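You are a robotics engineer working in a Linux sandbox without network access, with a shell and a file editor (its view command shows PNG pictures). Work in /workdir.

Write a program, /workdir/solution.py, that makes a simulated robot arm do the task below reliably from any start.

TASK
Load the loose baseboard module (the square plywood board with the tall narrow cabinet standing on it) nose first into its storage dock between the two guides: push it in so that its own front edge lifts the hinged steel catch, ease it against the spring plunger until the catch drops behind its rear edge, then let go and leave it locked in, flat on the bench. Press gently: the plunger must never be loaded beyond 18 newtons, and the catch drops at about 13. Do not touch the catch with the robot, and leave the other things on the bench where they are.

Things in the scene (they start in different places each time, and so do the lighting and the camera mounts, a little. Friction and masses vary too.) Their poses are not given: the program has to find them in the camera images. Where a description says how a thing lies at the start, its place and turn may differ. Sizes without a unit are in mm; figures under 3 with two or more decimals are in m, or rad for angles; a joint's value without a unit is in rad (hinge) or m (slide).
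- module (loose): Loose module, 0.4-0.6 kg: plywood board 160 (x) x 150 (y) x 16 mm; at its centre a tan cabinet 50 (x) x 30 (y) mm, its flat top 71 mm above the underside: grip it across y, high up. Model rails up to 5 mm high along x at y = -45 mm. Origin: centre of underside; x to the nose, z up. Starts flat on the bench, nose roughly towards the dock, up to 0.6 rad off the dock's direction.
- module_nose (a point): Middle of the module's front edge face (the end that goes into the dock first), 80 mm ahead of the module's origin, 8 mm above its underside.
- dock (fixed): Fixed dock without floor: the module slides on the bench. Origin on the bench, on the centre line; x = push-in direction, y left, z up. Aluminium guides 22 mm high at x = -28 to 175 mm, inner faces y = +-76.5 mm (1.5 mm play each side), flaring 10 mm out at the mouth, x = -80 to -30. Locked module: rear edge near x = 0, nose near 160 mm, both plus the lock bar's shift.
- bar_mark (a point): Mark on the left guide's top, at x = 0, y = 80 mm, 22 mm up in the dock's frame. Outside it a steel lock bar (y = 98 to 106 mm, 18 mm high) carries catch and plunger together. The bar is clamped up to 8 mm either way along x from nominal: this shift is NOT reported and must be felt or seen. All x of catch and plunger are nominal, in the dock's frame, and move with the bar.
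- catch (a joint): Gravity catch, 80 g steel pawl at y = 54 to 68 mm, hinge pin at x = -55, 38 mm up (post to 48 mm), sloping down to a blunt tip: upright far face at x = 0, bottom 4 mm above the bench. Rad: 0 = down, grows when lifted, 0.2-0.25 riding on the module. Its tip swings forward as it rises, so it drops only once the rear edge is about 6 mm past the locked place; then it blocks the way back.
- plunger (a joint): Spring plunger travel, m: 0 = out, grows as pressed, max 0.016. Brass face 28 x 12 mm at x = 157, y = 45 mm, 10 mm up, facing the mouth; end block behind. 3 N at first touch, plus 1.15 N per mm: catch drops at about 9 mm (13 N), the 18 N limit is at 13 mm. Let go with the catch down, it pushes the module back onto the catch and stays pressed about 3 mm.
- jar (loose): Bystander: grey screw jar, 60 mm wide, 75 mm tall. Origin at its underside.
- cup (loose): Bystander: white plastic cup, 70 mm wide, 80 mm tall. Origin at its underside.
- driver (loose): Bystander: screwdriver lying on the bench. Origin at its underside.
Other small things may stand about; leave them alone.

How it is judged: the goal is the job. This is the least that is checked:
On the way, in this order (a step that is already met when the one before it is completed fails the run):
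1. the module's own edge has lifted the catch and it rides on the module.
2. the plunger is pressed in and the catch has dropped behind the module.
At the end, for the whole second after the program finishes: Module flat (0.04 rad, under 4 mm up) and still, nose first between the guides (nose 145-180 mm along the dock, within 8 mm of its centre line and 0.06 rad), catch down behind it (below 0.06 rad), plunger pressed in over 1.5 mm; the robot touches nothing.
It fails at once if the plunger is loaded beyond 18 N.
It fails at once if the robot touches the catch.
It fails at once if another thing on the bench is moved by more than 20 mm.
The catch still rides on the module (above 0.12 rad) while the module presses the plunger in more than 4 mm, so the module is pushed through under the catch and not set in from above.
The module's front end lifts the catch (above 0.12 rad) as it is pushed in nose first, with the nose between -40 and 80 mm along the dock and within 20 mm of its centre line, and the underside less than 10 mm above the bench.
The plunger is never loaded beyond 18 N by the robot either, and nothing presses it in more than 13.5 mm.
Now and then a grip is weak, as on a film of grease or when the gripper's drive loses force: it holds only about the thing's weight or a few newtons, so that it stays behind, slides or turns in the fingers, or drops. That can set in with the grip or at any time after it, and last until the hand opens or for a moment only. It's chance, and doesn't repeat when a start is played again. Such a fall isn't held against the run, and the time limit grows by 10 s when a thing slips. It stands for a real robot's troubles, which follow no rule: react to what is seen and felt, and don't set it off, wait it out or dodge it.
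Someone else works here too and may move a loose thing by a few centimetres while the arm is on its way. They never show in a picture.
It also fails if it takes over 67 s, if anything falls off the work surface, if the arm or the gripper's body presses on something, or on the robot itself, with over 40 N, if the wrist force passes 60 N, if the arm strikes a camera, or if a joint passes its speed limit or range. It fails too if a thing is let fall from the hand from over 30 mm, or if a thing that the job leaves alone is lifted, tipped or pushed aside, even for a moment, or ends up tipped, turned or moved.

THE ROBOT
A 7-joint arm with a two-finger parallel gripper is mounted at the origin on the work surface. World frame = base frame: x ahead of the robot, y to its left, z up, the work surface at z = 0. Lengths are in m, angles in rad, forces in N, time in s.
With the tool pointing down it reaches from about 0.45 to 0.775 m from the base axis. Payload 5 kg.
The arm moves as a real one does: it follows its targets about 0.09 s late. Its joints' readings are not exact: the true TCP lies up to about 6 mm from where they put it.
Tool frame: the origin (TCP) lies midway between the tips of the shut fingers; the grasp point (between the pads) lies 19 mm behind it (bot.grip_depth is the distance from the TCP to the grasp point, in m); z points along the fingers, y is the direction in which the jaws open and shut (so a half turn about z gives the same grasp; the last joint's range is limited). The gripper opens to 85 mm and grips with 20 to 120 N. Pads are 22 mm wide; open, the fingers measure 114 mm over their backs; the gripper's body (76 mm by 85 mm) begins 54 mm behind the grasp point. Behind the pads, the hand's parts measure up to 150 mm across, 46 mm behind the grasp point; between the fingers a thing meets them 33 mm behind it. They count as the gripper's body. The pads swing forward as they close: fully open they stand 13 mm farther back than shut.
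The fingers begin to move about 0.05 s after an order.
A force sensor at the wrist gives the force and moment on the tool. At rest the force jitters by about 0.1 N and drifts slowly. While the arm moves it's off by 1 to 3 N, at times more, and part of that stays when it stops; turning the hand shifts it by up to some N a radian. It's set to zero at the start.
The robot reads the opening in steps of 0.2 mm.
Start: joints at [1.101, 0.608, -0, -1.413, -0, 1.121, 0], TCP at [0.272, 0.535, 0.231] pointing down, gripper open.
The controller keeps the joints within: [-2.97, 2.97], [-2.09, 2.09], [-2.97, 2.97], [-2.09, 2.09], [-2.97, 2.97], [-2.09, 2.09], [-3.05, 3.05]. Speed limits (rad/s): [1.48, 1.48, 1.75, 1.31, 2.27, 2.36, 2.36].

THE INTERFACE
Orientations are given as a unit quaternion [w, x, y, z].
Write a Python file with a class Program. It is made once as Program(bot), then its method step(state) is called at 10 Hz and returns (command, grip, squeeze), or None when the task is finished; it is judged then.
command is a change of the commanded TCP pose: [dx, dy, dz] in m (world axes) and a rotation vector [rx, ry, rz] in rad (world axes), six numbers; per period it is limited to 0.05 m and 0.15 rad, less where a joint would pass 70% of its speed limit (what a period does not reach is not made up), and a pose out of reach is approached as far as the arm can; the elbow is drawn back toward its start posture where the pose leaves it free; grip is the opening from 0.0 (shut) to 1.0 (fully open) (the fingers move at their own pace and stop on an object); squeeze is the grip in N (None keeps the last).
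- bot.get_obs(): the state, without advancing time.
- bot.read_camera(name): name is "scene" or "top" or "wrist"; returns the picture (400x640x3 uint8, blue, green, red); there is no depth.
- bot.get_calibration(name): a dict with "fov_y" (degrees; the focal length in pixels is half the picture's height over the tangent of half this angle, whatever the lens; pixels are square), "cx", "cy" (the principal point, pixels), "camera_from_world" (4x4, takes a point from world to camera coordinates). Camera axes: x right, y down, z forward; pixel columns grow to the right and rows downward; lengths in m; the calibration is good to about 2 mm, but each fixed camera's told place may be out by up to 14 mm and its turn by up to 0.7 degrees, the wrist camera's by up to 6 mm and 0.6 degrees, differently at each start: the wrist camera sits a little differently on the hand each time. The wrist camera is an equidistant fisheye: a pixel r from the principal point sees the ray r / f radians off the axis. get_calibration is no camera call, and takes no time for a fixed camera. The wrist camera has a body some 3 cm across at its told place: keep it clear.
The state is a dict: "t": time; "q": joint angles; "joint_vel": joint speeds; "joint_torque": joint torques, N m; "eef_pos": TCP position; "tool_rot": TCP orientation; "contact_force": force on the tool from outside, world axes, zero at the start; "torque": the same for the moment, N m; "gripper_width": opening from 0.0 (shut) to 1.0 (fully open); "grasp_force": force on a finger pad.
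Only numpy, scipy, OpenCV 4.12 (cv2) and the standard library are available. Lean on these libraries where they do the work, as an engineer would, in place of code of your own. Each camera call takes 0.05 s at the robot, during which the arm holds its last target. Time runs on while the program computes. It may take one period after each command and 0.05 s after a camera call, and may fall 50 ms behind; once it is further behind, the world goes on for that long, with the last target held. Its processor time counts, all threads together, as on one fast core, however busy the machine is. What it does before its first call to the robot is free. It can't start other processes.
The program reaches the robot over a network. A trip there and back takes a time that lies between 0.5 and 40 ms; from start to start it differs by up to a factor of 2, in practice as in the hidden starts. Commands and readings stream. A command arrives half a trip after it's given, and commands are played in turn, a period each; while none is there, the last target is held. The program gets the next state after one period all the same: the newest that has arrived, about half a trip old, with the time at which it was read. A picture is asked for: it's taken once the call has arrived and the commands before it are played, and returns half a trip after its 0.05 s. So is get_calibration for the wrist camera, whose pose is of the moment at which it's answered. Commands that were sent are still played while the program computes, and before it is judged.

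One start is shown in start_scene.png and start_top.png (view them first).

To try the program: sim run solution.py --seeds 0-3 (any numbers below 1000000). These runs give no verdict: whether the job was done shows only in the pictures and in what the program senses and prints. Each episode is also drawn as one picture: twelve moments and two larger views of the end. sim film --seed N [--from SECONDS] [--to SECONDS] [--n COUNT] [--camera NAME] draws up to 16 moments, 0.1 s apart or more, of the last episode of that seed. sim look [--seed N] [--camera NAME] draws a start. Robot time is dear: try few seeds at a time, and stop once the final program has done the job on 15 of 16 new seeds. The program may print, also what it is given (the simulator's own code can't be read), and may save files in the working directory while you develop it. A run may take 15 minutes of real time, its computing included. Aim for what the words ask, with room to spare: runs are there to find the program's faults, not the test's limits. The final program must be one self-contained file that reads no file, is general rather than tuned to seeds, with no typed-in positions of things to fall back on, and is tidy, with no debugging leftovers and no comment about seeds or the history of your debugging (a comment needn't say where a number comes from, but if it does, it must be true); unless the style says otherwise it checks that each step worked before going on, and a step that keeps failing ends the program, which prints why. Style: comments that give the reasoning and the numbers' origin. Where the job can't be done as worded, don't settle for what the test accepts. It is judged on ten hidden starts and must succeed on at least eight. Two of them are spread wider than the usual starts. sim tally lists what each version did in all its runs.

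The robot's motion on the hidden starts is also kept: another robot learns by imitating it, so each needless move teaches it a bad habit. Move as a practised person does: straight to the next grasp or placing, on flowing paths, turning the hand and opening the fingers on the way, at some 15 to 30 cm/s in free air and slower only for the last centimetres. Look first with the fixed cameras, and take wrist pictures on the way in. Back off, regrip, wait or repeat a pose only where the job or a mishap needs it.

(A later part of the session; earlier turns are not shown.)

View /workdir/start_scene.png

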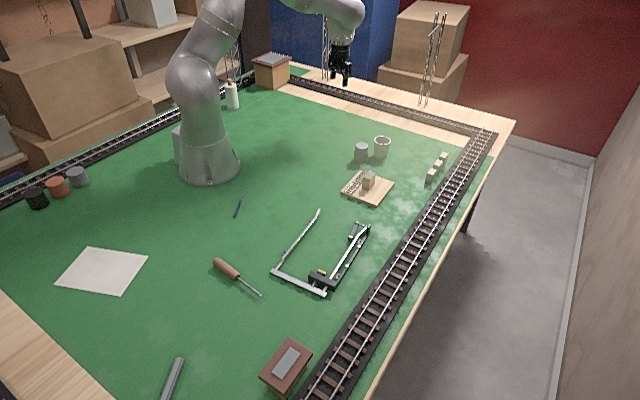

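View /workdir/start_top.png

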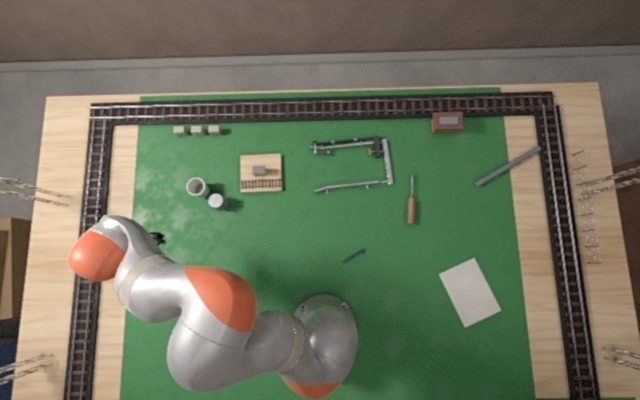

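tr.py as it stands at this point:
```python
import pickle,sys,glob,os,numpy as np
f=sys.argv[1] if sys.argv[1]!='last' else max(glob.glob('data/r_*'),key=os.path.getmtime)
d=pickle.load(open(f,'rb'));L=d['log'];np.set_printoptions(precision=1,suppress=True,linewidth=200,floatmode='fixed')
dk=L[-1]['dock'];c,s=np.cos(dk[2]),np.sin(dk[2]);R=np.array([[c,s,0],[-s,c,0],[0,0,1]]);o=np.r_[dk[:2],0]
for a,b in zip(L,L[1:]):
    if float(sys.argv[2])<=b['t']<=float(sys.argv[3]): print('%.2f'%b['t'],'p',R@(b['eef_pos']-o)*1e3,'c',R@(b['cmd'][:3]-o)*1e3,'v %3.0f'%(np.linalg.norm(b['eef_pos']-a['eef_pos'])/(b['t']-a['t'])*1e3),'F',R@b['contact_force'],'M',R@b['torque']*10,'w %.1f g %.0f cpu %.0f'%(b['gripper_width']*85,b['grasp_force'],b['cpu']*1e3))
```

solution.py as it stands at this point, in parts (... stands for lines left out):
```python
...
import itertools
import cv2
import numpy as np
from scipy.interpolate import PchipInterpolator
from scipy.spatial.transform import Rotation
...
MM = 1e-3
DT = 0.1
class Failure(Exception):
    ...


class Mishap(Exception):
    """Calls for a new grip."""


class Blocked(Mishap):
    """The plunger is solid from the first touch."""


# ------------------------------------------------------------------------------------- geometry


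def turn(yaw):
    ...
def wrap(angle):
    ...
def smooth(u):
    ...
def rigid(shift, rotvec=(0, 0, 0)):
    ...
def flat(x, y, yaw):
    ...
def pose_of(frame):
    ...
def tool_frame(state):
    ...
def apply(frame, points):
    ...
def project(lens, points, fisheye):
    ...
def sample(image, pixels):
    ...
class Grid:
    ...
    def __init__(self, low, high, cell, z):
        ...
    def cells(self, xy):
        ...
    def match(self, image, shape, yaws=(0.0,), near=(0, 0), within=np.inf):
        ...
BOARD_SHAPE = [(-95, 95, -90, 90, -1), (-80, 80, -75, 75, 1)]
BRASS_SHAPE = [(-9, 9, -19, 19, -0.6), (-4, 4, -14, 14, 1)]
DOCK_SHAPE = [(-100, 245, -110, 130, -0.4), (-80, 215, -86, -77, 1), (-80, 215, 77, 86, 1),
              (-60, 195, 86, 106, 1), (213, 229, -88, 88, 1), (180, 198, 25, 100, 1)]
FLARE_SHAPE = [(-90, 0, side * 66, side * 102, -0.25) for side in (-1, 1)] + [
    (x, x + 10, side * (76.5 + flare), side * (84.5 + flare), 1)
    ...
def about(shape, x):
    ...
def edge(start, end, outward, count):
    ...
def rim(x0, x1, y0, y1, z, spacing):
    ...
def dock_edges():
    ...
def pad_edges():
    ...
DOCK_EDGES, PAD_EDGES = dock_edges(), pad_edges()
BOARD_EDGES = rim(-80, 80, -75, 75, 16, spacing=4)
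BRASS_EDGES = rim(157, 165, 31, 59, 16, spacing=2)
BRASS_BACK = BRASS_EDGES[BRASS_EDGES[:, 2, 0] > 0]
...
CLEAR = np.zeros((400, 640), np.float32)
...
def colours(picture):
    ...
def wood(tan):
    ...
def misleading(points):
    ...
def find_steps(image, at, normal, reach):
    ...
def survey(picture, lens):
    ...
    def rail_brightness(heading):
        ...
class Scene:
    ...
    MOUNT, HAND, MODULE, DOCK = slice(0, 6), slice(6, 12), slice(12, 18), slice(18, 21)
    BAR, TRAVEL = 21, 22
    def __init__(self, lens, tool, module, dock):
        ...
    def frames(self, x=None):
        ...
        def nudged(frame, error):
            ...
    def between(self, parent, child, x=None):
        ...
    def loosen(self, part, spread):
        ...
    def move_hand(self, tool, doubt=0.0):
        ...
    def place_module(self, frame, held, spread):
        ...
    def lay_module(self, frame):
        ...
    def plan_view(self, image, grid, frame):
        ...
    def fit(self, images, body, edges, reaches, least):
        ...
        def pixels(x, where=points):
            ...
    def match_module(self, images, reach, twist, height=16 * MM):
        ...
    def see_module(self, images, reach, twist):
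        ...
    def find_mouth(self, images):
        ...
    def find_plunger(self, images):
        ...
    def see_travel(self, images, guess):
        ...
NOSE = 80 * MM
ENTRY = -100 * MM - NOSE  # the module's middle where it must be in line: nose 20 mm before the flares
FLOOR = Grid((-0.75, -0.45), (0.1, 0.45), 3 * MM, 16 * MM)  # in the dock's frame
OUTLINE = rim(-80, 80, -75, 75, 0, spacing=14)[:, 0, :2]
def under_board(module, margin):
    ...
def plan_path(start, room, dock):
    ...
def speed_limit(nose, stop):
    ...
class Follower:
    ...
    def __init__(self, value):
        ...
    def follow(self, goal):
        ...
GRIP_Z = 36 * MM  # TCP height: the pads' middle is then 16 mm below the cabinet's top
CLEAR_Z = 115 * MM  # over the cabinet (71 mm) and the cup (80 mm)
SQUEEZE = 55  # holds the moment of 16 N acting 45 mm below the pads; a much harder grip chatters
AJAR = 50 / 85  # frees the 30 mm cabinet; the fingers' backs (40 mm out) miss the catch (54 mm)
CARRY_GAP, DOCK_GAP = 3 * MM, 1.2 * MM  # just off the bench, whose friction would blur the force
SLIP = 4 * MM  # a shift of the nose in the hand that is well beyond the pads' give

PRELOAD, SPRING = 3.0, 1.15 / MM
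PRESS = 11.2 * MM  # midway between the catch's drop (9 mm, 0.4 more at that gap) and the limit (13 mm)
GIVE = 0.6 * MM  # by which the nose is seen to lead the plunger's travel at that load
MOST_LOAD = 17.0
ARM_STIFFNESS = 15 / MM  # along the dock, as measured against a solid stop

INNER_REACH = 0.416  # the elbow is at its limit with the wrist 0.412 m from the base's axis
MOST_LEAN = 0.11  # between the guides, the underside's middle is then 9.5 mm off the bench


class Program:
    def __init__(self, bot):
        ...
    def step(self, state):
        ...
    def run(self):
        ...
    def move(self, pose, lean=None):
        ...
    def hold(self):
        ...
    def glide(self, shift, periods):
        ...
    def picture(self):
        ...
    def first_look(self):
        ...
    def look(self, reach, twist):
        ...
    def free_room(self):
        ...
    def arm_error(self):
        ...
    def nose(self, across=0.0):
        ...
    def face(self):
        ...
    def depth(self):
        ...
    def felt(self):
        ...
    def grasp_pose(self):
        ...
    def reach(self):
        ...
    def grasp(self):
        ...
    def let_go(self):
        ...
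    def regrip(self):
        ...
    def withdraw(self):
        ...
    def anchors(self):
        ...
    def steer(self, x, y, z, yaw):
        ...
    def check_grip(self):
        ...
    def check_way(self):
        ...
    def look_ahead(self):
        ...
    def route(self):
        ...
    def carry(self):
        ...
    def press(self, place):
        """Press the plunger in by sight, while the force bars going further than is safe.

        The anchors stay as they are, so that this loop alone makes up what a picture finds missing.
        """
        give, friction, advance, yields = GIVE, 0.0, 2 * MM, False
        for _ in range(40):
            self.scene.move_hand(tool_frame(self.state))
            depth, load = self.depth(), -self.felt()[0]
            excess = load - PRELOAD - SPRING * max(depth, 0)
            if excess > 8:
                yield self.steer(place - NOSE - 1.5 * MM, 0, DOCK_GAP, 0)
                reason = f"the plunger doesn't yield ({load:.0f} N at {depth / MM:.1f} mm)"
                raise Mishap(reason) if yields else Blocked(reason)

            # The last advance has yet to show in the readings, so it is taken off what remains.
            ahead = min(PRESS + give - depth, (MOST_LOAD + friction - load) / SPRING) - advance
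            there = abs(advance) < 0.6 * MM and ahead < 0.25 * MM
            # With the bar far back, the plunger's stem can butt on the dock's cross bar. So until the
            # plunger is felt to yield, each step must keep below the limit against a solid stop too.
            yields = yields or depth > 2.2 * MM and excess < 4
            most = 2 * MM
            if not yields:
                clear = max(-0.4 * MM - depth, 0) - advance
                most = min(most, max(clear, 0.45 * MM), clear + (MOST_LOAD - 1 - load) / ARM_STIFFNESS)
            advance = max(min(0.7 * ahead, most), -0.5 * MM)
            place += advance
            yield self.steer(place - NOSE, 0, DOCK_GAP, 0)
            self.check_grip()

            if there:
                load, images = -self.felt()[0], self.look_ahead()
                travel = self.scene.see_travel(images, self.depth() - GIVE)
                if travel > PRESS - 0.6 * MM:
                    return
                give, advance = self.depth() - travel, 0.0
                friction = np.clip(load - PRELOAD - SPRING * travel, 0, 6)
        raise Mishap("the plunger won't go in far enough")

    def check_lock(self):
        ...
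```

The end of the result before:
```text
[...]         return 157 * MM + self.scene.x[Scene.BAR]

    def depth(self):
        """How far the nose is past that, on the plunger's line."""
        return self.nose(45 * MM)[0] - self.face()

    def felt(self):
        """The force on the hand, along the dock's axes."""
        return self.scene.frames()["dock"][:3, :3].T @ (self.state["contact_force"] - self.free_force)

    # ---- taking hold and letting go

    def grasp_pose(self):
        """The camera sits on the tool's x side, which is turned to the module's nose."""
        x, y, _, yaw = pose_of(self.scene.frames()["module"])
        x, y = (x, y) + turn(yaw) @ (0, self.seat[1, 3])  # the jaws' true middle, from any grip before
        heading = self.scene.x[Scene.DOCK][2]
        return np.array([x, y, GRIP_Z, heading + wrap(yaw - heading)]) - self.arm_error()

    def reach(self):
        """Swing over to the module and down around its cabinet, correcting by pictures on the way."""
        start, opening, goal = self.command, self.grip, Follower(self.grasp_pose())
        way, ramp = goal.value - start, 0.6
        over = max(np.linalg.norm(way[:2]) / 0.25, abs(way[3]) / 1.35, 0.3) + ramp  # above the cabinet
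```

```bash
cd /workdir && md5sum solution.py && sim run solution.py --seeds 200-207 2>&1 | tee final1.txt
```

```text
d423cc7ed171135844dac9a97713c076  solution.py
seed 200: ran (12.63 s, 0.18 s of it while the program computed)
  peaks (forces smoothed over 0.04 s; joint_speed as a share of its limit): {'wrist_N': 16.41, 'joint_speed': 0.38}
  printed:
    The module is locked in; the plunger rests 2.8 mm pressed.
seed 201: ran (13.48 s, 0.2 s of it while the program computed)
  peaks (forces smoothed over 0.04 s; joint_speed as a share of its limit): {'wrist_N': 16.1, 'joint_speed': 0.38}
  printed:
    The module is locked in; the plunger rests 2.8 mm pressed.
seed 202: ran (13.09 s, 0.19 s of it while the program computed)
  peaks (forces smoothed over 0.04 s; joint_speed as a share of its limit): {'wrist_N': 15.95, 'joint_speed': 0.52}
  printed:
    The module is locked in; the plunger rests 3.2 mm pressed.
seed 203: ran (13.37 s, 0.18 s of it while the program computed)
  peaks (forces smoothed over 0.04 s; joint_speed as a share of its limit): {'wrist_N': 16.53, 'joint_speed': 0.5}; upsets: ['module was moved 23 mm at 2.2 s']
  printed:
    The module is locked in; the plunger rests 2.5 mm pressed.
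seed 204: ran (35.48 s, 0.21 s of it while the program computed)
  peaks (forces smoothed over 0.04 s; joint_speed as a share of its limit): {'wrist_N': 27.64, 'joint_speed': 0.4}
  printed:
    10.3 s: the plunger doesn't yield (25 N at 3.2 mm).
    12.8 s: the plunger doesn't yield (18 N at 3.3 mm).
    15.4 s: the plunger doesn't yield (20 N at 3.4 mm).
    17.8 s: the plunger doesn't yield (22 N at 3.5 mm).
    20.3 s: the plunger doesn't yield (21 N at 3.5 mm).
    22.8 s: the plunger doesn't yield (18 N at 3.5 mm).
    25.8 s: the module has slipped 11 mm in the fingers.
    28.3 s: the plunger doesn't yield (17 N at 3.6 mm).
    30.8 s: the plunger doesn't yield (21 N at 3.5 mm).
    33.2 s: the plunger doesn't yield (21 N at 3.5 mm).
    Stopped: the module is not locked in after 10 tries, as the plunger doesn't yield (21 N at 3.5 mm).
seed 205: ran (12.59 s, 0.19 s of it while the program computed)
  peaks (forces smoothed over 0.04 s; joint_speed as a share of its limit): {'wrist_N': 15.93, 'joint_speed': 0.47}; upsets: ['module was moved 21 mm at 2.1 s']
  printed:
    The module is locked in; the plunger rests 3.2 mm pressed.
seed 206: ran (13.03 s, 0.19 s of it while the program computed)
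  peaks (forces smoothed over 0.04 s; joint_speed as a share of its limit): {'wrist_N': 16.24, 'joint_speed': 0.54}; upsets: ['module was moved 22 mm at 2.4 s']
  printed:
    The module is locked in; the plunger rests 2.4 mm pressed.
seed 207: ran (13.85 s, 0.19 s of it while the program computed)
  peaks (forces smoothed over 0.04 s; joint_speed as a share of its limit): {'wrist_N': 15.8, 'joint_speed': 0.45}; upsets: ['module was moved 16 mm at 1.4 s']
  printed:
    The module is locked in; the plunger rests 2.7 mm pressed.
seed 200 drawn, picture: /workdir/pics/film_61_200.png
seed 201 drawn, picture: /workdir/pics/film_61_201.png
seed 202 drawn, picture: /workdir/pics/film_61_202.png
seed 203 drawn, picture: /workdir/pics/film_61_203.png
seed 204 drawn, picture: /workdir/pics/film_61_204.png
seed 205 drawn, picture: /workdir/pics/film_61_205.png
seed 206 drawn, picture: /workdir/pics/film_61_206.png
seed 207 drawn, picture: /workdir/pics/film_61_207.png
8 run
```

```bash
cd /workdir && cat solution.py p3_dev.py > dev.py; sim run dev.py --seeds 204 > out.txt; head -50 out.txt | cut -c1-200; tail -5 out.txt; python3 tr.py last 8 11; ls; ls data | tail -30
```

View /workdir/pics/film_61_204.png

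```text
seed 204: ran (34.87 s, 0.17 s of it while the program computed)
  peaks (forces smoothed over 0.04 s; joint_speed as a share of its limit): {'wrist_N': 27.45, 'joint_speed': 0.4}
  printed:
    pic  0.33 mod[-283.4 -168.1  0.0  100.0] depth -445.3 brass 0.0 F [-0.2  0.1 -0.1] inhand [-110.7  294.4  231.3] hand+
    pic  2.21 mod[-287.2 -173.4  0.0  112.7] depth -449.8 brass 0.0 F [ 3.8  3.8 -2.4] inhand [ 80.6   0.6 154.5] module+
    pic  2.88 mod[-287.1 -172.3 -0.0  113.0] depth -449.7 brass 0.0 F [ 1.7  0.  -2.9] inhand [  4.2  -4.6 111.2] module+
    pic  3.57 mod[-286.8 -171.5 -0.1  112.0] depth -449.3 brass 0.0 F [-0.2 -1.5 -3.1] inhand [ 0.1 -0.6 51.5] module+
    pic  4.24 mod[-286.2 -171.5  0.1  113.1] depth -448.8 brass 0.0 F [0.2 0.3 3.9] inhand [ 0.1 -0.4 36. ] module+
    pic  4.82 mod[-254.3 -129.1  3.0   99.0] depth -416.2 brass 0.0 F [ 3.4  5.2 -5.4] inhand [ 0.2 -0.3 36. ] module+
    pic  6.09 mod[-103.0    0.5  1.6   16.6] depth -260.8 brass 0.0 F [ 2.5  0.3 -5.3] inhand [ 0.2 -0.4 36.1] module+ dock+ mouth [  1.3  -3.7 -14.2]
    pic  6.78 mod[ -59.6   -0.3  1.7    1.8] depth -216.7 brass 0.0 F [ 1.9  0.2 -4.5] inhand [ 0.3 -0.3 36.1] module+ dock+
    pic  7.56 mod[  39.9   -0.1 -0.1   -0.7] depth -117.0 brass 0.0 F [ 4.1  1.  -5. ] inhand [-0.3 -0.4 37.1] module+ dock+
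    pic  8.53 mod[ 135.9   -0.2  1.3   -0.5] depth  -12.7 brass 0.0 F [ 1.5  0.1 -5.6] inhand [-0.3 -0.4 36.9] module+ dock+ brass+
    10.3 s: the plunger doesn't yield (25 N at 6.5 mm).
    pic 10.71 mod[ 149.0   -0.8 -0.4   14.0] depth   -0.3 brass 0.0 F [-0.1 -0.   0.6] inhand [-7.   0.5 39. ] module+ dock+
    pic 11.58 mod[ 149.1   -0.7 -0.4   13.6] depth   -0.3 brass 0.0 F [0.1 0.6 2.7] inhand [-0.1 -0.3 36.6] module+ dock+
    12.9 s: the plunger doesn't yield (17 N at 3.3 mm).
    pic 13.27 mod[ 149.2   -0.6 -0.5   16.0] depth   -0.3 brass 0.0 F [-0.3 -0.3  0.5] inhand [-5.4  0.3 38.4] module+ dock+
    pic 14.14 mod[ 149.3   -0.5 -0.5   15.6] depth   -0.2 brass 0.0 F [1.6 0.5 2.4] inhand [ 0.  -0.2 36.7] module+ dock+
    15.4 s: the plunger doesn't yield (19 N at 3.5 mm).
    pic 15.82 mod[ 149.3   -0.5 -0.5   16.5] depth   -0.2 brass 0.0 F [ 0.1 -0.6  0.1] inhand [-5.3  0.3 38.5] module+ dock+
    pic 16.69 mod[ 149.4   -0.5 -0.5   16.2] depth   -0.1 brass 0.0 F [0.1 0.6 2.6] inhand [ 0.  -0.1 36.6] module+ dock+
    17.9 s: the plunger doesn't yield (22 N at 3.5 mm).
    pic 18.27 mod[ 149.5   -0.5 -0.4   16.3] depth    0.0 brass 0.0 F [ 0.6 -0.2 -0.1] inhand [-4.9  0.4 38.3] module+ dock+
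    pic 19.16 mod[ 149.5   -0.5 -0.5   15.5] depth    0.0 brass 0.0 F [-0.1  0.3  2.7] inhand [ 0.1 -0.1 36.6] module+ dock+
    20.4 s: the plunger doesn't yield (22 N at 3.6 mm).
    pic 20.73 mod[ 149.5   -0.5 -0.5   16.4] depth    0.0 brass 0.0 F [-0.4 -0.4  0.2] inhand [-4.9  0.4 38.4] module+ dock+
    pic 21.61 mod[ 149.5   -0.4 -0.5   15.0] depth    0.1 brass 0.0 F [-0.3  1.1  2.8] inhand [ 0.1 -0.2 36.6] module+ dock+
    22.8 s: the plunger doesn't yield (22 N at 3.7 mm).
    pic 23.18 mod[ 149.5   -0.5 -0.4   16.0] depth    0.0 brass 0.0 F [-0.3 -0.1 -0.1] inhand [-4.9  0.3 38.3] module+ dock+
    pic 24.07 mod[ 149.4   -0.5 -0.5   14.9] depth   -0.0 brass 0.0 F [-0.2  1.2  2.6] inhand [ 0.1 -0.1 36.6] module+ dock+
    25.3 s: the plunger doesn't yield (22 N at 3.6 mm).
    pic 25.65 mod[ 149.4   -0.5 -0.4   16.2] depth   -0.1 brass 0.0 F [ 0.  -0.3  0.5] inhand [-4.8  0.3 38.3] module+ dock+
    pic 26.52 mod[ 149.5   -0.5 -0.5   14.4] depth    0.0 brass 0.0 F [0.2 1.5 2.5] inhand [ 0.1 -0.1 36.6] module+ dock+
    27.7 s: the plunger doesn't yield (21 N at 3.7 mm).
    pic 28.10 mod[ 149.4   -0.5 -0.5   16.4] depth   -0.1 brass 0.0 F [-0.3  0.   0.3] inhand [-4.9  0.3 38.3] module+ dock+
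    pic 28.98 mod[ 149.4   -0.4 -0.5   15.3] depth   -0.1 brass 0.0 F [-0.   1.8  2.2] inhand [ 0.1 -0.1 36.6] module+ dock+
    30.2 s: the plunger doesn't yield (21 N at 3.6 mm).
    pic 30.57 mod[ 149.4   -0.5 -0.4   15.9] depth   -0.1 brass 0.0 F [-0.4  0.2 -0.3] inhand [-4.9  0.4 38.3] module+ dock+
    pic 31.44 mod[ 149.4   -0.5 -0.4   15.0] depth   -0.1 brass 0.0 F [0.2 1.  2.6] inhand [ 0.1 -0.1 36.6] module+ dock+
    32.6 s: the plunger doesn't yield (21 N at 3.6 mm).
    Stopped: the module is not locked in after 10 tries, as the plunger doesn't yield (21 N at 3.6 mm).
    /workdir/data/r_220257_11224.pkl bar -0.0082 gmax 56 lean 0.000
seed 204 drawn, picture: /workdir/pics/film_62_204.png
1 run
    32.6 s: the plunger doesn't yield (21 N at 3.6 mm).
    Stopped: the module is not locked in after 10 tries, as the plunger doesn't yield (21 N at 3.6 mm).
    /workdir/data/r_220257_11224.pkl bar -0.0082 gmax 56 lean 0.000
seed 204 drawn, picture: /workdir/pics/film_62_204.png
1 run
8.06 p [18.4  1.6 39.9] c [37.5  1.8 40.2] v 133 F [ 1.3  0.5 -5.6] M [-0.4 -0.8 -0.0] w 29.2 g 55 cpu 0
8.16 p [28.9  1.6 39.9] c [43.0  1.8 40.2] v 106 F [ 0.8  0.6 -5.6] M [-0.0 -0.7  0.1] w 29.2 g 55 cpu 0
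8.26 p [37.0  1.6 40.0] c [48.0  1.9 40.2] v  80 F [ 1.3  0.6 -5.3] M [-0.1 -0.8 -0.1] w 29.2 g 55 cpu 0
8.36 p [42.8  1.6 40.0] c [53.0  1.9 40.2] v  58 F [ 0.2  0.3 -5.6] M [-0.1 -0.1  0.1] w 29.2 g 55 cpu 0
8.46 p [47.9  1.7 40.0] c [57.7  1.9 40.1] v  51 F [ 0.2  0.3 -5.5] M [-0.2 -0.1  0.1] w 29.2 g 55 cpu 35
8.63 p [53.6  1.7 40.0] c [59.5  1.9 40.0] v  33 F [-0.8  0.1 -5.6] M [-0.2  1.1  0.2] w 29.2 g 55 cpu 2
8.73 p [57.2  1.7 39.9] c [61.4  1.9 39.9] v  36 F [ 0.8  0.4 -5.8] M [-0.3 -0.7  0.1] w 29.2 g 55 cpu 0
8.83 p [59.4  1.7 39.8] c [63.4  1.9 39.9] v  22 F [ 0.1  0.4 -5.3] M [0.0 0.1 0.3] w 29.2 g 55 cpu 0
8.93 p [61.3  1.7 39.7] c [63.8  1.9 39.9] v  19 F [-0.1  0.0 -5.3] M [-0.1  0.2  0.0] w 29.2 g 55 cpu 1
9.03 p [63.1  1.7 39.7] c [64.3  1.9 39.9] v  18 F [ 0.5  0.4 -4.9] M [-0.1 -0.4  0.0] w 29.2 g 55 cpu 0
9.13 p [63.8  1.7 39.7] c [64.7  1.9 39.9] v   7 F [ 0.3  0.5 -5.7] M [-0.2  0.1  0.0] w 29.2 g 55 cpu 0
9.23 p [64.3  1.7 39.7] c [65.2  1.9 39.9] v   4 F [-0.0  0.1 -5.8] M [ 0.0 -0.1 -0.2] w 29.2 g 55 cpu 0
9.33 p [64.6  1.7 39.7] c [65.6  1.9 39.9] v   3 F [-2.4  0.1 -5.1] M [-0.4  4.9  0.6] w 29.2 g 55 cpu 0
9.43 p [64.9  1.7 39.7] c [66.1  1.9 39.9] v   3 F [-2.6  0.3 -4.6] M [-0.0  6.0  0.9] w 29.2 g 55 cpu 0
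9.53 p [65.3  1.7 39.7] c [66.5  1.9 39.9] v   4 F [-3.6 -0.2 -4.2] M [-0.1  6.8  1.5] w 29.2 g 55 cpu 0
9.63 p [65.7  1.7 39.7] c [66.9  1.9 39.9] v   4 F [-3.6  0.2 -3.4] M [-0.5  7.8  1.3] w 29.2 g 55 cpu 1
9.73 p [66.1  1.7 39.7] c [67.3  1.9 39.9] v   4 F [-4.2  0.0 -3.4] M [-0.7  8.8  1.4] w 29.2 g 55 cpu 0
9.83 p [66.4  1.7 39.7] c [69.3  1.9 39.9] v   4 F [-4.7 -0.5 -2.8] M [-1.3  9.6  1.5] w 29.2 g 55 cpu 0
9.93 p [67.0  1.7 39.8] c [71.3  1.9 39.9] v   5 F [-6.4 -1.0 -1.9] M [-1.9 11.7  1.6] w 29.2 g 55 cpu 0
10.03 p [68.6  1.7 39.8] c [73.3  1.9 39.9] v  16 F [-7.2 -1.7 -1.4] M [-2.5 14.0  1.8] w 29.2 g 54 cpu 0
10.13 p [70.5  1.7 39.8] c [72.8  1.9 39.9] v  19 F [-15.8  -5.5   4.4] M [-7.9 33.4  3.0] w 29.2 g 55 cpu 0
10.23 p [70.8  1.6 39.9] c [71.3  1.8 40.0] v   3 F [-25.3  -7.0   9.1] M [-10.5  50.3   4.1] w 29.2 g 56 cpu 1
10.33 p [70.6  1.6 39.9] c [71.3  1.8 40.0] v   2 F [-18.6  -4.9   4.0] M [-6.9 36.4  3.7] w 29.2 g 55 cpu 0
10.43 p [70.4  1.7 39.9] c [71.3  1.8 40.0] v   2 F [-9.9 -1.6 -1.2] M [-2.1 20.4  2.9] w 29.2 g 54 cpu 0
10.53 p [70.5  1.7 39.9] c [71.3  1.8 40.0] v   2 F [-0.1  0.1  0.4] M [ 0.2 -0.0  0.2] w 31.6 g 0 cpu 0
10.63 p [71.2  1.8 40.0] c [69.5  1.6 39.3] v   7 F [ 0.1 -0.2  0.4] M [-0.2  0.1 -0.2] w 46.1 g 0 cpu 36
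10.81 p [71.0  1.8 39.9] c [66.1  1.1 38.1] v   2 F [0.7 0.6 0.2] M [ 0.1 -0.4  0.1] w 50.0 g 0 cpu 1
10.91 p [69.3  1.6 39.3] c [64.3  0.9 37.4] v  18 F [ 0.8 -0.2  0.6] M [-0.0 -0.3  0.2] w 50.0 g 0 cpu 0
build.sh
coarse.py
data
dev.py
dist.py
fault.py
final1.txt
grab.py
looks
off.py
out.txt
p1_vision.py
p2_motion.py
p3_dev.py
pics
probe.py
sheet.py
show.py
solution.py
start_scene.png
start_top.png
summ.sh
survey.py
t1.py
tr.py
v1.py
v2.py
v3.py
v4.py
v5.py
r_220033_22035.pkl
r_220035_22031.pkl
r_220038_22038.pkl
r_220051_22033.pkl
r_220052_24686.pkl
r_220058_24615.pkl
r_220257_11224.pkl
s00.pkl
s01.pkl
s02.pkl
s03.pkl
s04.pkl
s05.pkl
s06.pkl
s07.pkl
s08.pkl
s09.pkl
s10.pkl
s11.pkl
v00.pkl
v01.pkl
v02.pkl
v03.pkl
```

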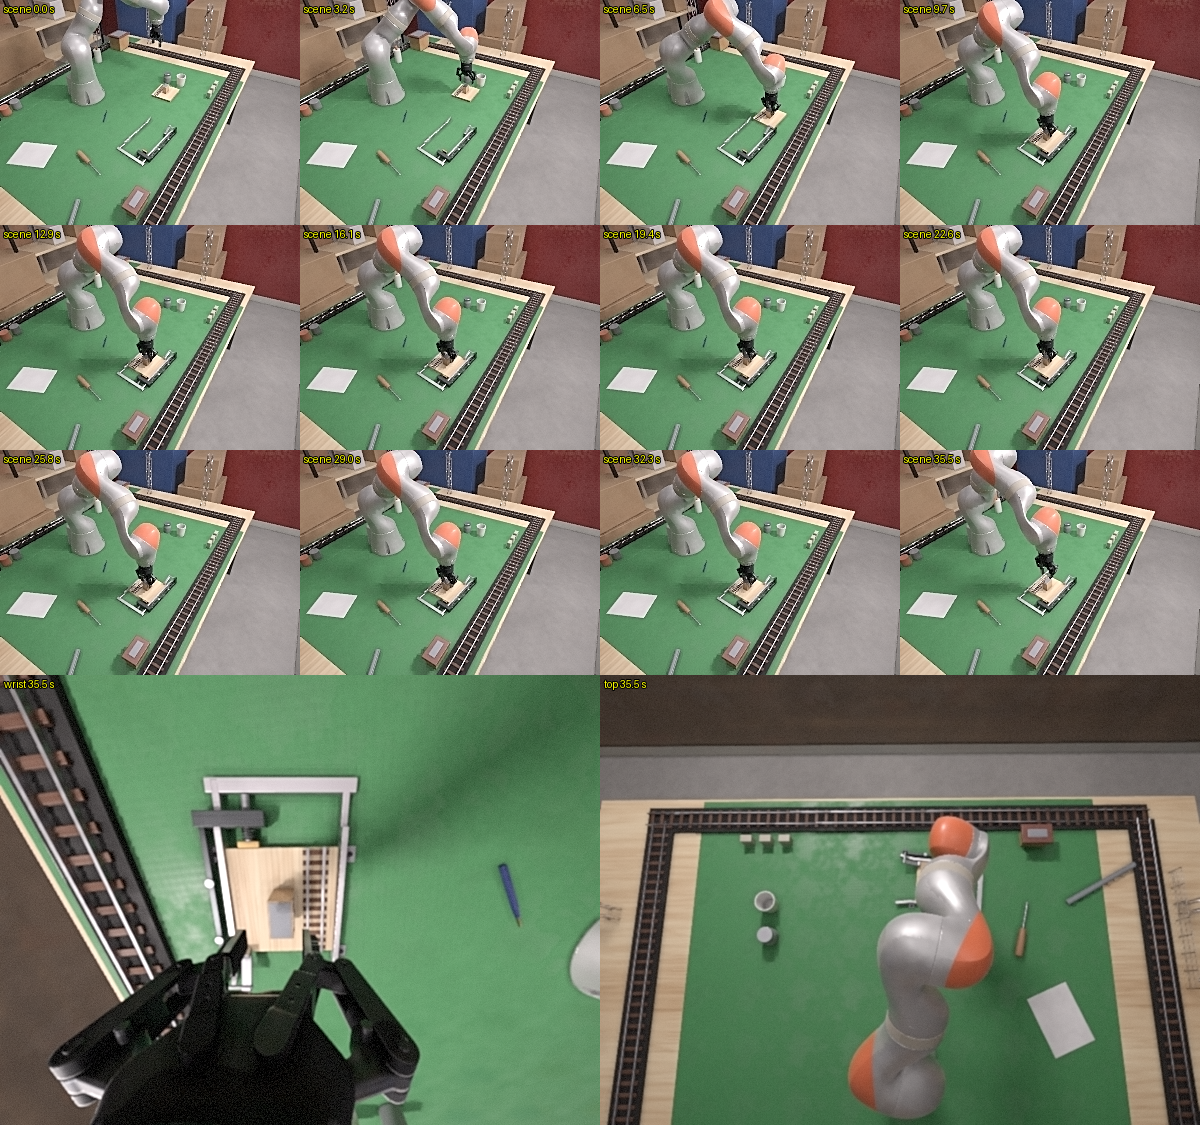

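```bash
cd /workdir && cp solution.py sol_prev.py && python3 - <<'E'
s=open('solution.py').read()
old='''            # With the bar far back, the plunger's stem can butt on the dock's cross bar. So until the
            # plunger is felt to yield, each step must keep below the limit against a solid stop too.
            yields = yields or depth > 2.2 * MM and excess < 4
'''
new='''            # With the bar far back, the plunger's stem can butt on the dock's cross bar. So until the
            # plunger yields past that place, each step must keep below the limit against a solid stop too.
            yields = yields or depth > max(2.2 * MM, PAST_STOP - self.face()) and excess < 4
'''
assert old in s; s=s.replace(old,new)
old='''ARM_STIFFNESS = 15 / MM  # along the dock, as measured against a solid stop
'''
new=old+'''PAST_STOP = 154 * MM  # where the plunger is blocked, the nose is felt to stop at 150 to 152.5 mm
'''
assert old in s; s=s.replace(old,new)
s=s.replace('"""The plunger is solid from the first touch."""','"""The plunger meets a solid stop within its first millimetres."""')
open('solution.py','w').write(s)
E
cat solution.py p3_dev.py > dev.py; sim run dev.py --seeds 204 > out.txt; cut -c1-200 out.txt | tail -14; python3 tr.py last 9.2 11.2; python3 tr.py last 12 14
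```

```text
    pic  4.25 mod[-286.2 -171.5  0.1  113.2] depth -448.8 brass 0.0 F [0.5 0.  3.6] inhand [ 0.1 -0.3 36. ] module+
    pic  4.83 mod[-254.3 -129.1  2.9   97.5] depth -416.1 brass 0.0 F [ 3.6  5.2 -5.3] inhand [ 0.2 -0.3 36. ] module+
    pic  6.10 mod[-102.9    0.5  1.8   16.0] depth -260.6 brass 0.0 F [ 2.9 -0.3 -5.7] inhand [ 0.3 -0.3 36. ] module+ dock+ mouth [  1.3  -3.7 -14.4]
    pic  6.78 mod[ -59.6   -0.2  1.8    1.2] depth -216.7 brass 0.0 F [ 2.5 -0.1 -4.4] inhand [ 0.4 -0.2 35.9] module+ dock+
    pic  7.57 mod[  40.5   -0.3  0.4   -0.4] depth -116.4 brass 0.0 F [ 4.5  0.6 -5.3] inhand [ 0.4 -0.3 36.3] module+ dock+
    pic  8.54 mod[ 135.9   -0.3  1.2    0.5] depth  -12.8 brass 0.0 F [ 1.5 -0.1 -5.7] inhand [ 0.4 -0.2 36.2] module+ dock+ brass+
    10.6 s: the plunger doesn't yield (15 N at 2.8 mm).
    pic 11.02 mod[ 148.5   -0.7 -0.5   15.4] depth   -1.0 brass 0.0 F [ 0.2 -0.1  0.2] inhand [-2.8  0.5 38.2] module+ dock+
    pic 11.89 mod[ 148.4   -0.6 -0.5   15.8] depth   -1.1 brass 0.0 F [0.2 0.2 3. ] inhand [-0.1 -0.2 36.7] module+ dock+
    13.8 s: the plunger doesn't yield (15 N at 2.9 mm).
    Stopped: the module is not locked in after 2 tries, as the plunger doesn't yield (15 N at 2.9 mm).
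    /workdir/data/r_220335_13166.pkl bar -0.0082 gmax 56 lean 0.000
seed 204 drawn, picture: /workdir/pics/film_63_204.png
1 run
9.24 p [66.0 -0.2 38.9] c [67.0  0.0 39.1] v   5 F [-0.2  0.4 -5.3] M [ 0.0 -0.0  0.1] w 29.4 g 55 cpu 0
9.34 p [66.4 -0.2 38.9] c [67.4  0.0 39.1] v   4 F [-2.1  0.3 -4.9] M [-0.4  4.8  0.9] w 29.4 g 55 cpu 1
9.44 p [66.6 -0.2 38.9] c [67.8  0.0 39.1] v   2 F [-3.1  0.0 -5.0] M [-0.4  7.2  1.5] w 29.4 g 55 cpu 0
9.54 p [67.0 -0.2 38.9] c [68.2  0.0 39.1] v   4 F [-3.6 -0.2 -4.8] M [-0.5  8.1  1.7] w 29.4 g 55 cpu 0
9.64 p [67.4 -0.2 38.9] c [68.6  0.0 39.1] v   4 F [-3.8  0.2 -4.6] M [-0.5  9.3  1.9] w 29.4 g 55 cpu 0
9.74 p [67.8 -0.2 38.9] c [69.0  0.0 39.1] v   4 F [-4.7  0.1 -4.1] M [-0.7 10.1  2.1] w 29.4 g 55 cpu 0
9.84 p [68.2 -0.2 38.9] c [69.4  0.0 39.1] v   4 F [-4.7  0.0 -4.2] M [-1.0 10.7  2.2] w 29.4 g 55 cpu 0
9.94 p [68.5 -0.2 38.9] c [69.7  0.0 39.1] v   3 F [-6.1 -0.3 -4.2] M [-1.1 14.2  2.5] w 29.4 g 55 cpu 1
10.04 p [68.6 -0.2 38.9] c [69.9  0.0 39.1] v   1 F [-8.8 -0.9 -3.2] M [-1.9 19.6  3.2] w 29.4 g 55 cpu 0
10.14 p [68.7 -0.2 38.9] c [70.0  0.0 39.1] v   1 F [-10.7  -1.4  -2.8] M [-2.5 23.6  3.3] w 29.4 g 56 cpu 0
10.24 p [68.7 -0.2 38.9] c [70.1  0.0 39.1] v   1 F [-12.2  -1.7  -2.1] M [-2.9 26.7  3.8] w 29.4 g 56 cpu 0
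10.34 p [68.8 -0.2 38.9] c [70.2  0.0 39.1] v   0 F [-13.0  -1.6  -1.7] M [-3.0 28.7  4.1] w 29.4 g 56 cpu 0
10.44 p [68.8 -0.2 38.9] c [70.2  0.0 39.1] v   0 F [-13.9  -1.8  -1.5] M [-3.4 30.5  4.1] w 29.4 g 56 cpu 0
10.54 p [68.8 -0.2 38.9] c [68.7  0.0 39.1] v   0 F [-14.7  -2.1  -1.0] M [-3.7 31.7  4.0] w 29.4 g 56 cpu 0
10.64 p [68.7 -0.2 38.9] c [68.7  0.0 39.1] v   2 F [-10.7  -0.8  -2.6] M [-2.1 24.0  3.8] w 29.4 g 56 cpu 0
10.74 p [68.4 -0.1 38.9] c [68.7  0.0 39.1] v   3 F [-4.8  1.1 -6.7] M [ 1.6 12.3  3.1] w 29.4 g 55 cpu 0
10.84 p [68.4 -0.1 38.9] c [68.7  0.0 39.1] v   0 F [0.7 0.9 0.2] M [ 0.5 -0.0 -0.0] w 31.6 g 0 cpu 0
10.94 p [68.7  0.0 39.1] c [68.0 -0.2 38.6] v   5 F [0.2 0.5 0.3] M [ 0.1 -0.2  0.1] w 46.1 g 0 cpu 42
11.12 p [68.7  0.0 39.0] c [66.7 -0.6 37.8] v   1 F [0.2 0.3 0.3] M [ 0.1 -0.4  0.2] w 50.0 g 0 cpu 0
12.09 p [66.0 -0.7 38.7] c [66.7 -0.1 39.2] v  11 F [ 0.4 -0.2 -5.0] M [-0.6 -0.3  0.2] w 29.4 g 55 cpu 1
12.19 p [65.9 -0.4 39.0] c [67.0 -0.1 39.2] v   4 F [-0.3  0.2 -5.6] M [-0.4  0.1  0.1] w 29.4 g 55 cpu 0
12.29 p [66.6 -0.3 39.0] c [67.5 -0.1 39.2] v   7 F [ 0.1  0.1 -5.1] M [-0.2 -0.0  0.0] w 29.4 g 55 cpu 0
12.39 p [67.0 -0.3 39.0] c [67.9 -0.1 39.2] v   4 F [-2.0  0.3 -4.7] M [-0.0  4.0  0.6] w 29.4 g 55 cpu 0
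12.49 p [67.2 -0.3 39.0] c [68.3 -0.1 39.2] v   2 F [-3.2 -0.2 -4.2] M [-0.6  6.7  1.4] w 29.4 g 55 cpu 0
12.59 p [67.6 -0.3 39.0] c [68.8 -0.1 39.2] v   4 F [-3.7 -0.2 -4.4] M [-0.9  8.0  1.4] w 29.4 g 55 cpu 0
12.69 p [67.9 -0.3 39.0] c [69.1 -0.1 39.2] v   4 F [-4.2 -0.3 -4.0] M [-1.2  8.9  1.4] w 29.4 g 55 cpu 0
12.79 p [68.3 -0.3 39.0] c [69.5 -0.1 39.2] v   4 F [-4.4 -0.6 -4.2] M [-1.0  9.5  1.6] w 29.4 g 55 cpu 0
12.89 p [68.7 -0.3 39.0] c [69.9 -0.1 39.2] v   3 F [-4.8 -0.8 -4.0] M [-1.2 10.3  1.9] w 29.4 g 55 cpu 1
12.99 p [69.0 -0.3 39.0] c [70.2 -0.1 39.2] v   3 F [-6.0 -0.8 -3.4] M [-1.4 13.3  1.9] w 29.4 g 55 cpu 0
13.09 p [69.1 -0.3 39.0] c [70.3 -0.1 39.2] v   1 F [-8.5 -1.2 -2.9] M [-1.7 18.6  2.6] w 29.4 g 55 cpu 0
13.19 p [69.2 -0.3 39.0] c [70.5 -0.1 39.2] v   1 F [-10.2  -1.3  -2.5] M [-2.2 23.3  3.0] w 29.4 g 55 cpu 0
13.29 p [69.3 -0.3 39.0] c [70.6 -0.1 39.2] v   1 F [-11.6  -1.5  -2.6] M [-2.3 25.8  3.5] w 29.4 g 55 cpu 0
13.39 p [69.3 -0.3 39.0] c [70.7 -0.1 39.2] v   1 F [-13.1  -1.3  -2.3] M [-2.5 28.8  3.7] w 29.4 g 55 cpu 0
13.49 p [69.4 -0.3 39.0] c [70.8 -0.1 39.2] v   0 F [-13.5  -1.7  -2.5] M [-2.6 30.0  3.8] w 29.4 g 55 cpu 1
13.59 p [69.4 -0.3 39.0] c [70.8 -0.1 39.2] v   0 F [-14.1  -1.8  -2.3] M [-2.5 31.4  4.0] w 29.4 g 55 cpu 0
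13.69 p [69.4 -0.3 39.0] c [69.3 -0.1 39.2] v   0 F [-14.7  -1.5  -1.9] M [-2.9 32.4  4.1] w 29.4 g 55 cpu 2
13.79 p [69.2 -0.3 39.0] c [69.3 -0.1 39.2] v   2 F [-11.4  -0.9  -3.5] M [-1.4 25.8  3.9] w 29.4 g 55 cpu 0
13.89 p [69.0 -0.2 39.0] c [69.3 -0.1 39.2] v   3 F [-0.2  0.0  0.2] M [-0.1  0.1  0.1] w 31.6 g 0 cpu 0
13.99 p [69.3 -0.1 39.2] c [69.3 -0.1 43.4] v   4 F [-0.1 -0.2  0.1] M [-0.1 -0.1 -0.1] w 46.1 g 0 cpu 0
```

```bash
cd /workdir && md5sum solution.py && sim run solution.py --seeds 300-315 2>&1 | tee final2.txt | grep -v drawn | cut -c1-260
```

```text
3120ddc4f7e04ac7f9928c0ab7d66f28  solution.py
seed 300: ran (32.57 s, 0.5 s of it while the program computed)
  peaks (forces smoothed over 0.04 s; joint_speed as a share of its limit): {'wrist_N': 15.81, 'joint_speed': 0.37}; upsets: ['module was moved 15 mm at 2.0 s']
  printed:
    5.3 s: the module isn't seen in the hand.
    7.4 s: the module isn't seen in the hand.
    9.6 s: the module isn't seen in the hand.
    14.5 s: the module isn't seen in the hand.
    15.9 s: the module isn't seen in the hand.
    18.9 s: the module isn't where it was.
    21.8 s: the module isn't where it was.
    24.6 s: the module isn't where it was.
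    27.5 s: the module isn't where it was.
    30.4 s: the module isn't where it was.
    Stopped: the module is not locked in after 10 tries, as the module isn't where it was.
seed 301: ran (12.56 s, 0.17 s of it while the program computed)
  peaks (forces smoothed over 0.04 s; joint_speed as a share of its limit): {'wrist_N': 15.68, 'joint_speed': 0.39}; upsets: ['module was moved 23 mm at 1.8 s']
  printed:
    The module is locked in; the plunger rests 2.8 mm pressed.
seed 302: ran (13.07 s, 0.19 s of it while the program computed)
  peaks (forces smoothed over 0.04 s; joint_speed as a share of its limit): {'wrist_N': 16.24, 'joint_speed': 0.47}; upsets: ['module was moved 35 mm at 2.2 s']
  printed:
    The module is locked in; the plunger rests 2.8 mm pressed.
seed 303: ran (16.89 s, 0.18 s of it while the program computed)
  peaks (forces smoothed over 0.04 s; joint_speed as a share of its limit): {'wrist_N': 15.82, 'joint_speed': 0.4}
  printed:
    6.3 s: the module has slipped 7 mm in the fingers.
    7.7 s: the grip has gone weak.
    The module is locked in; the plunger rests 3.1 mm pressed.
seed 304: ran (13.02 s, 0.18 s of it while the program computed)
  peaks (forces smoothed over 0.04 s; joint_speed as a share of its limit): {'wrist_N': 15.39, 'joint_speed': 0.39}
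  printed:
    The module is locked in; the plunger rests 3.1 mm pressed.
seed 305: ran (14.7 s, 0.19 s of it while the program computed)
  peaks (forces smoothed over 0.04 s; joint_speed as a share of its limit): {'wrist_N': 13.44, 'joint_speed': 0.41}; upsets: ['module was moved 32 mm at 1.8 s']
  printed:
    9.9 s: the plunger doesn't yield (13 N at 1.3 mm).
    12.5 s: the plunger doesn't yield (13 N at 1.6 mm).
    Stopped: the module is not locked in after 2 tries, as the plunger doesn't yield (13 N at 1.6 mm).
seed 306: ran (12.67 s, 0.17 s of it while the program computed)
  peaks (forces smoothed over 0.04 s; joint_speed as a share of its limit): {'wrist_N': 15.65, 'joint_speed': 0.37}; upsets: ['module was moved 31 mm at 1.7 s']
  printed:
    The module is locked in; the plunger rests 3.1 mm pressed.
seed 307: ran (13.64 s, 0.18 s of it while the program computed)
  peaks (forces smoothed over 0.04 s; joint_speed as a share of its limit): {'wrist_N': 15.95, 'joint_speed': 0.58}
  printed:
    The module is locked in; the plunger rests 2.9 mm pressed.
seed 308: ran (13.05 s, 0.2 s of it while the program computed)
  peaks (forces smoothed over 0.04 s; joint_speed as a share of its limit): {'wrist_N': 15.96, 'joint_speed': 0.44}; upsets: ['module was moved 21 mm at 1.6 s']
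  printed:
    The module is locked in; the plunger rests 3.0 mm pressed.
seed 309: ran (13.13 s, 0.19 s of it while the program computed)
  peaks (forces smoothed over 0.04 s; joint_speed as a share of its limit): {'wrist_N': 15.89, 'joint_speed': 0.39}
  printed:
    The module is locked in; the plunger rests 2.9 mm pressed.
seed 310: ran (12.53 s, 0.18 s of it while the program computed)
  peaks (forces smoothed over 0.04 s; joint_speed as a share of its limit): {'wrist_N': 15.95, 'joint_speed': 0.41}
  printed:
    The module is locked in; the plunger rests 3.2 mm pressed.
seed 311: ran (15.75 s, 0.18 s of it while the program computed)
  peaks (forces smoothed over 0.04 s; joint_speed as a share of its limit): {'wrist_N': 12.7, 'joint_speed': 0.41}
  printed:
    4.2 s: the grip has gone weak.
    11.2 s: the plunger doesn't yield (13 N at 0.9 mm).
    13.5 s: the plunger doesn't yield (12 N at 0.8 mm).
    Stopped: the module is not locked in after 3 tries, as the plunger doesn't yield (12 N at 0.8 mm).
seed 312: ran (12.8 s, 0.18 s of it while the program computed)
  peaks (forces smoothed over 0.04 s; joint_speed as a share of its limit): {'wrist_N': 15.93, 'joint_speed': 0.43}; upsets: ['module was moved 31 mm at 2.1 s']
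  printed:
    The module is locked in; the plunger rests 2.7 mm pressed.
seed 313: ran (16.22 s, 0.19 s of it while the program computed)
  peaks (forces smoothed over 0.04 s; joint_speed as a share of its limit): {'wrist_N': 15.6, 'joint_speed': 0.37}; upsets: ['module was moved 16 mm at 1.5 s']
  printed:
    10.5 s: the module has slipped 4 mm in the fingers.
    The module is locked in; the plunger rests 2.9 mm pressed.
seed 314: ran (14.92 s, 0.19 s of it while the program computed)
  peaks (forces smoothed over 0.04 s; joint_speed as a share of its limit): {'wrist_N': 13.28, 'joint_speed': 0.43}; upsets: ['module was moved 18 mm at 1.8 s']
  printed:
    10.3 s: the plunger doesn't yield (13 N at 0.9 mm).
    12.7 s: the plunger doesn't yield (13 N at 1.1 mm).
    Stopped: the module is not locked in after 2 tries, as the plunger doesn't yield (13 N at 1.1 mm).
seed 315: ran (12.73 s, 0.18 s of it while the program computed)
  peaks (forces smoothed over 0.04 s; joint_speed as a share of its limit): {'wrist_N': 15.79, 'joint_speed': 0.37}
  printed:
    The module is locked in; the plunger rests 2.5 mm pressed.
16 run
```

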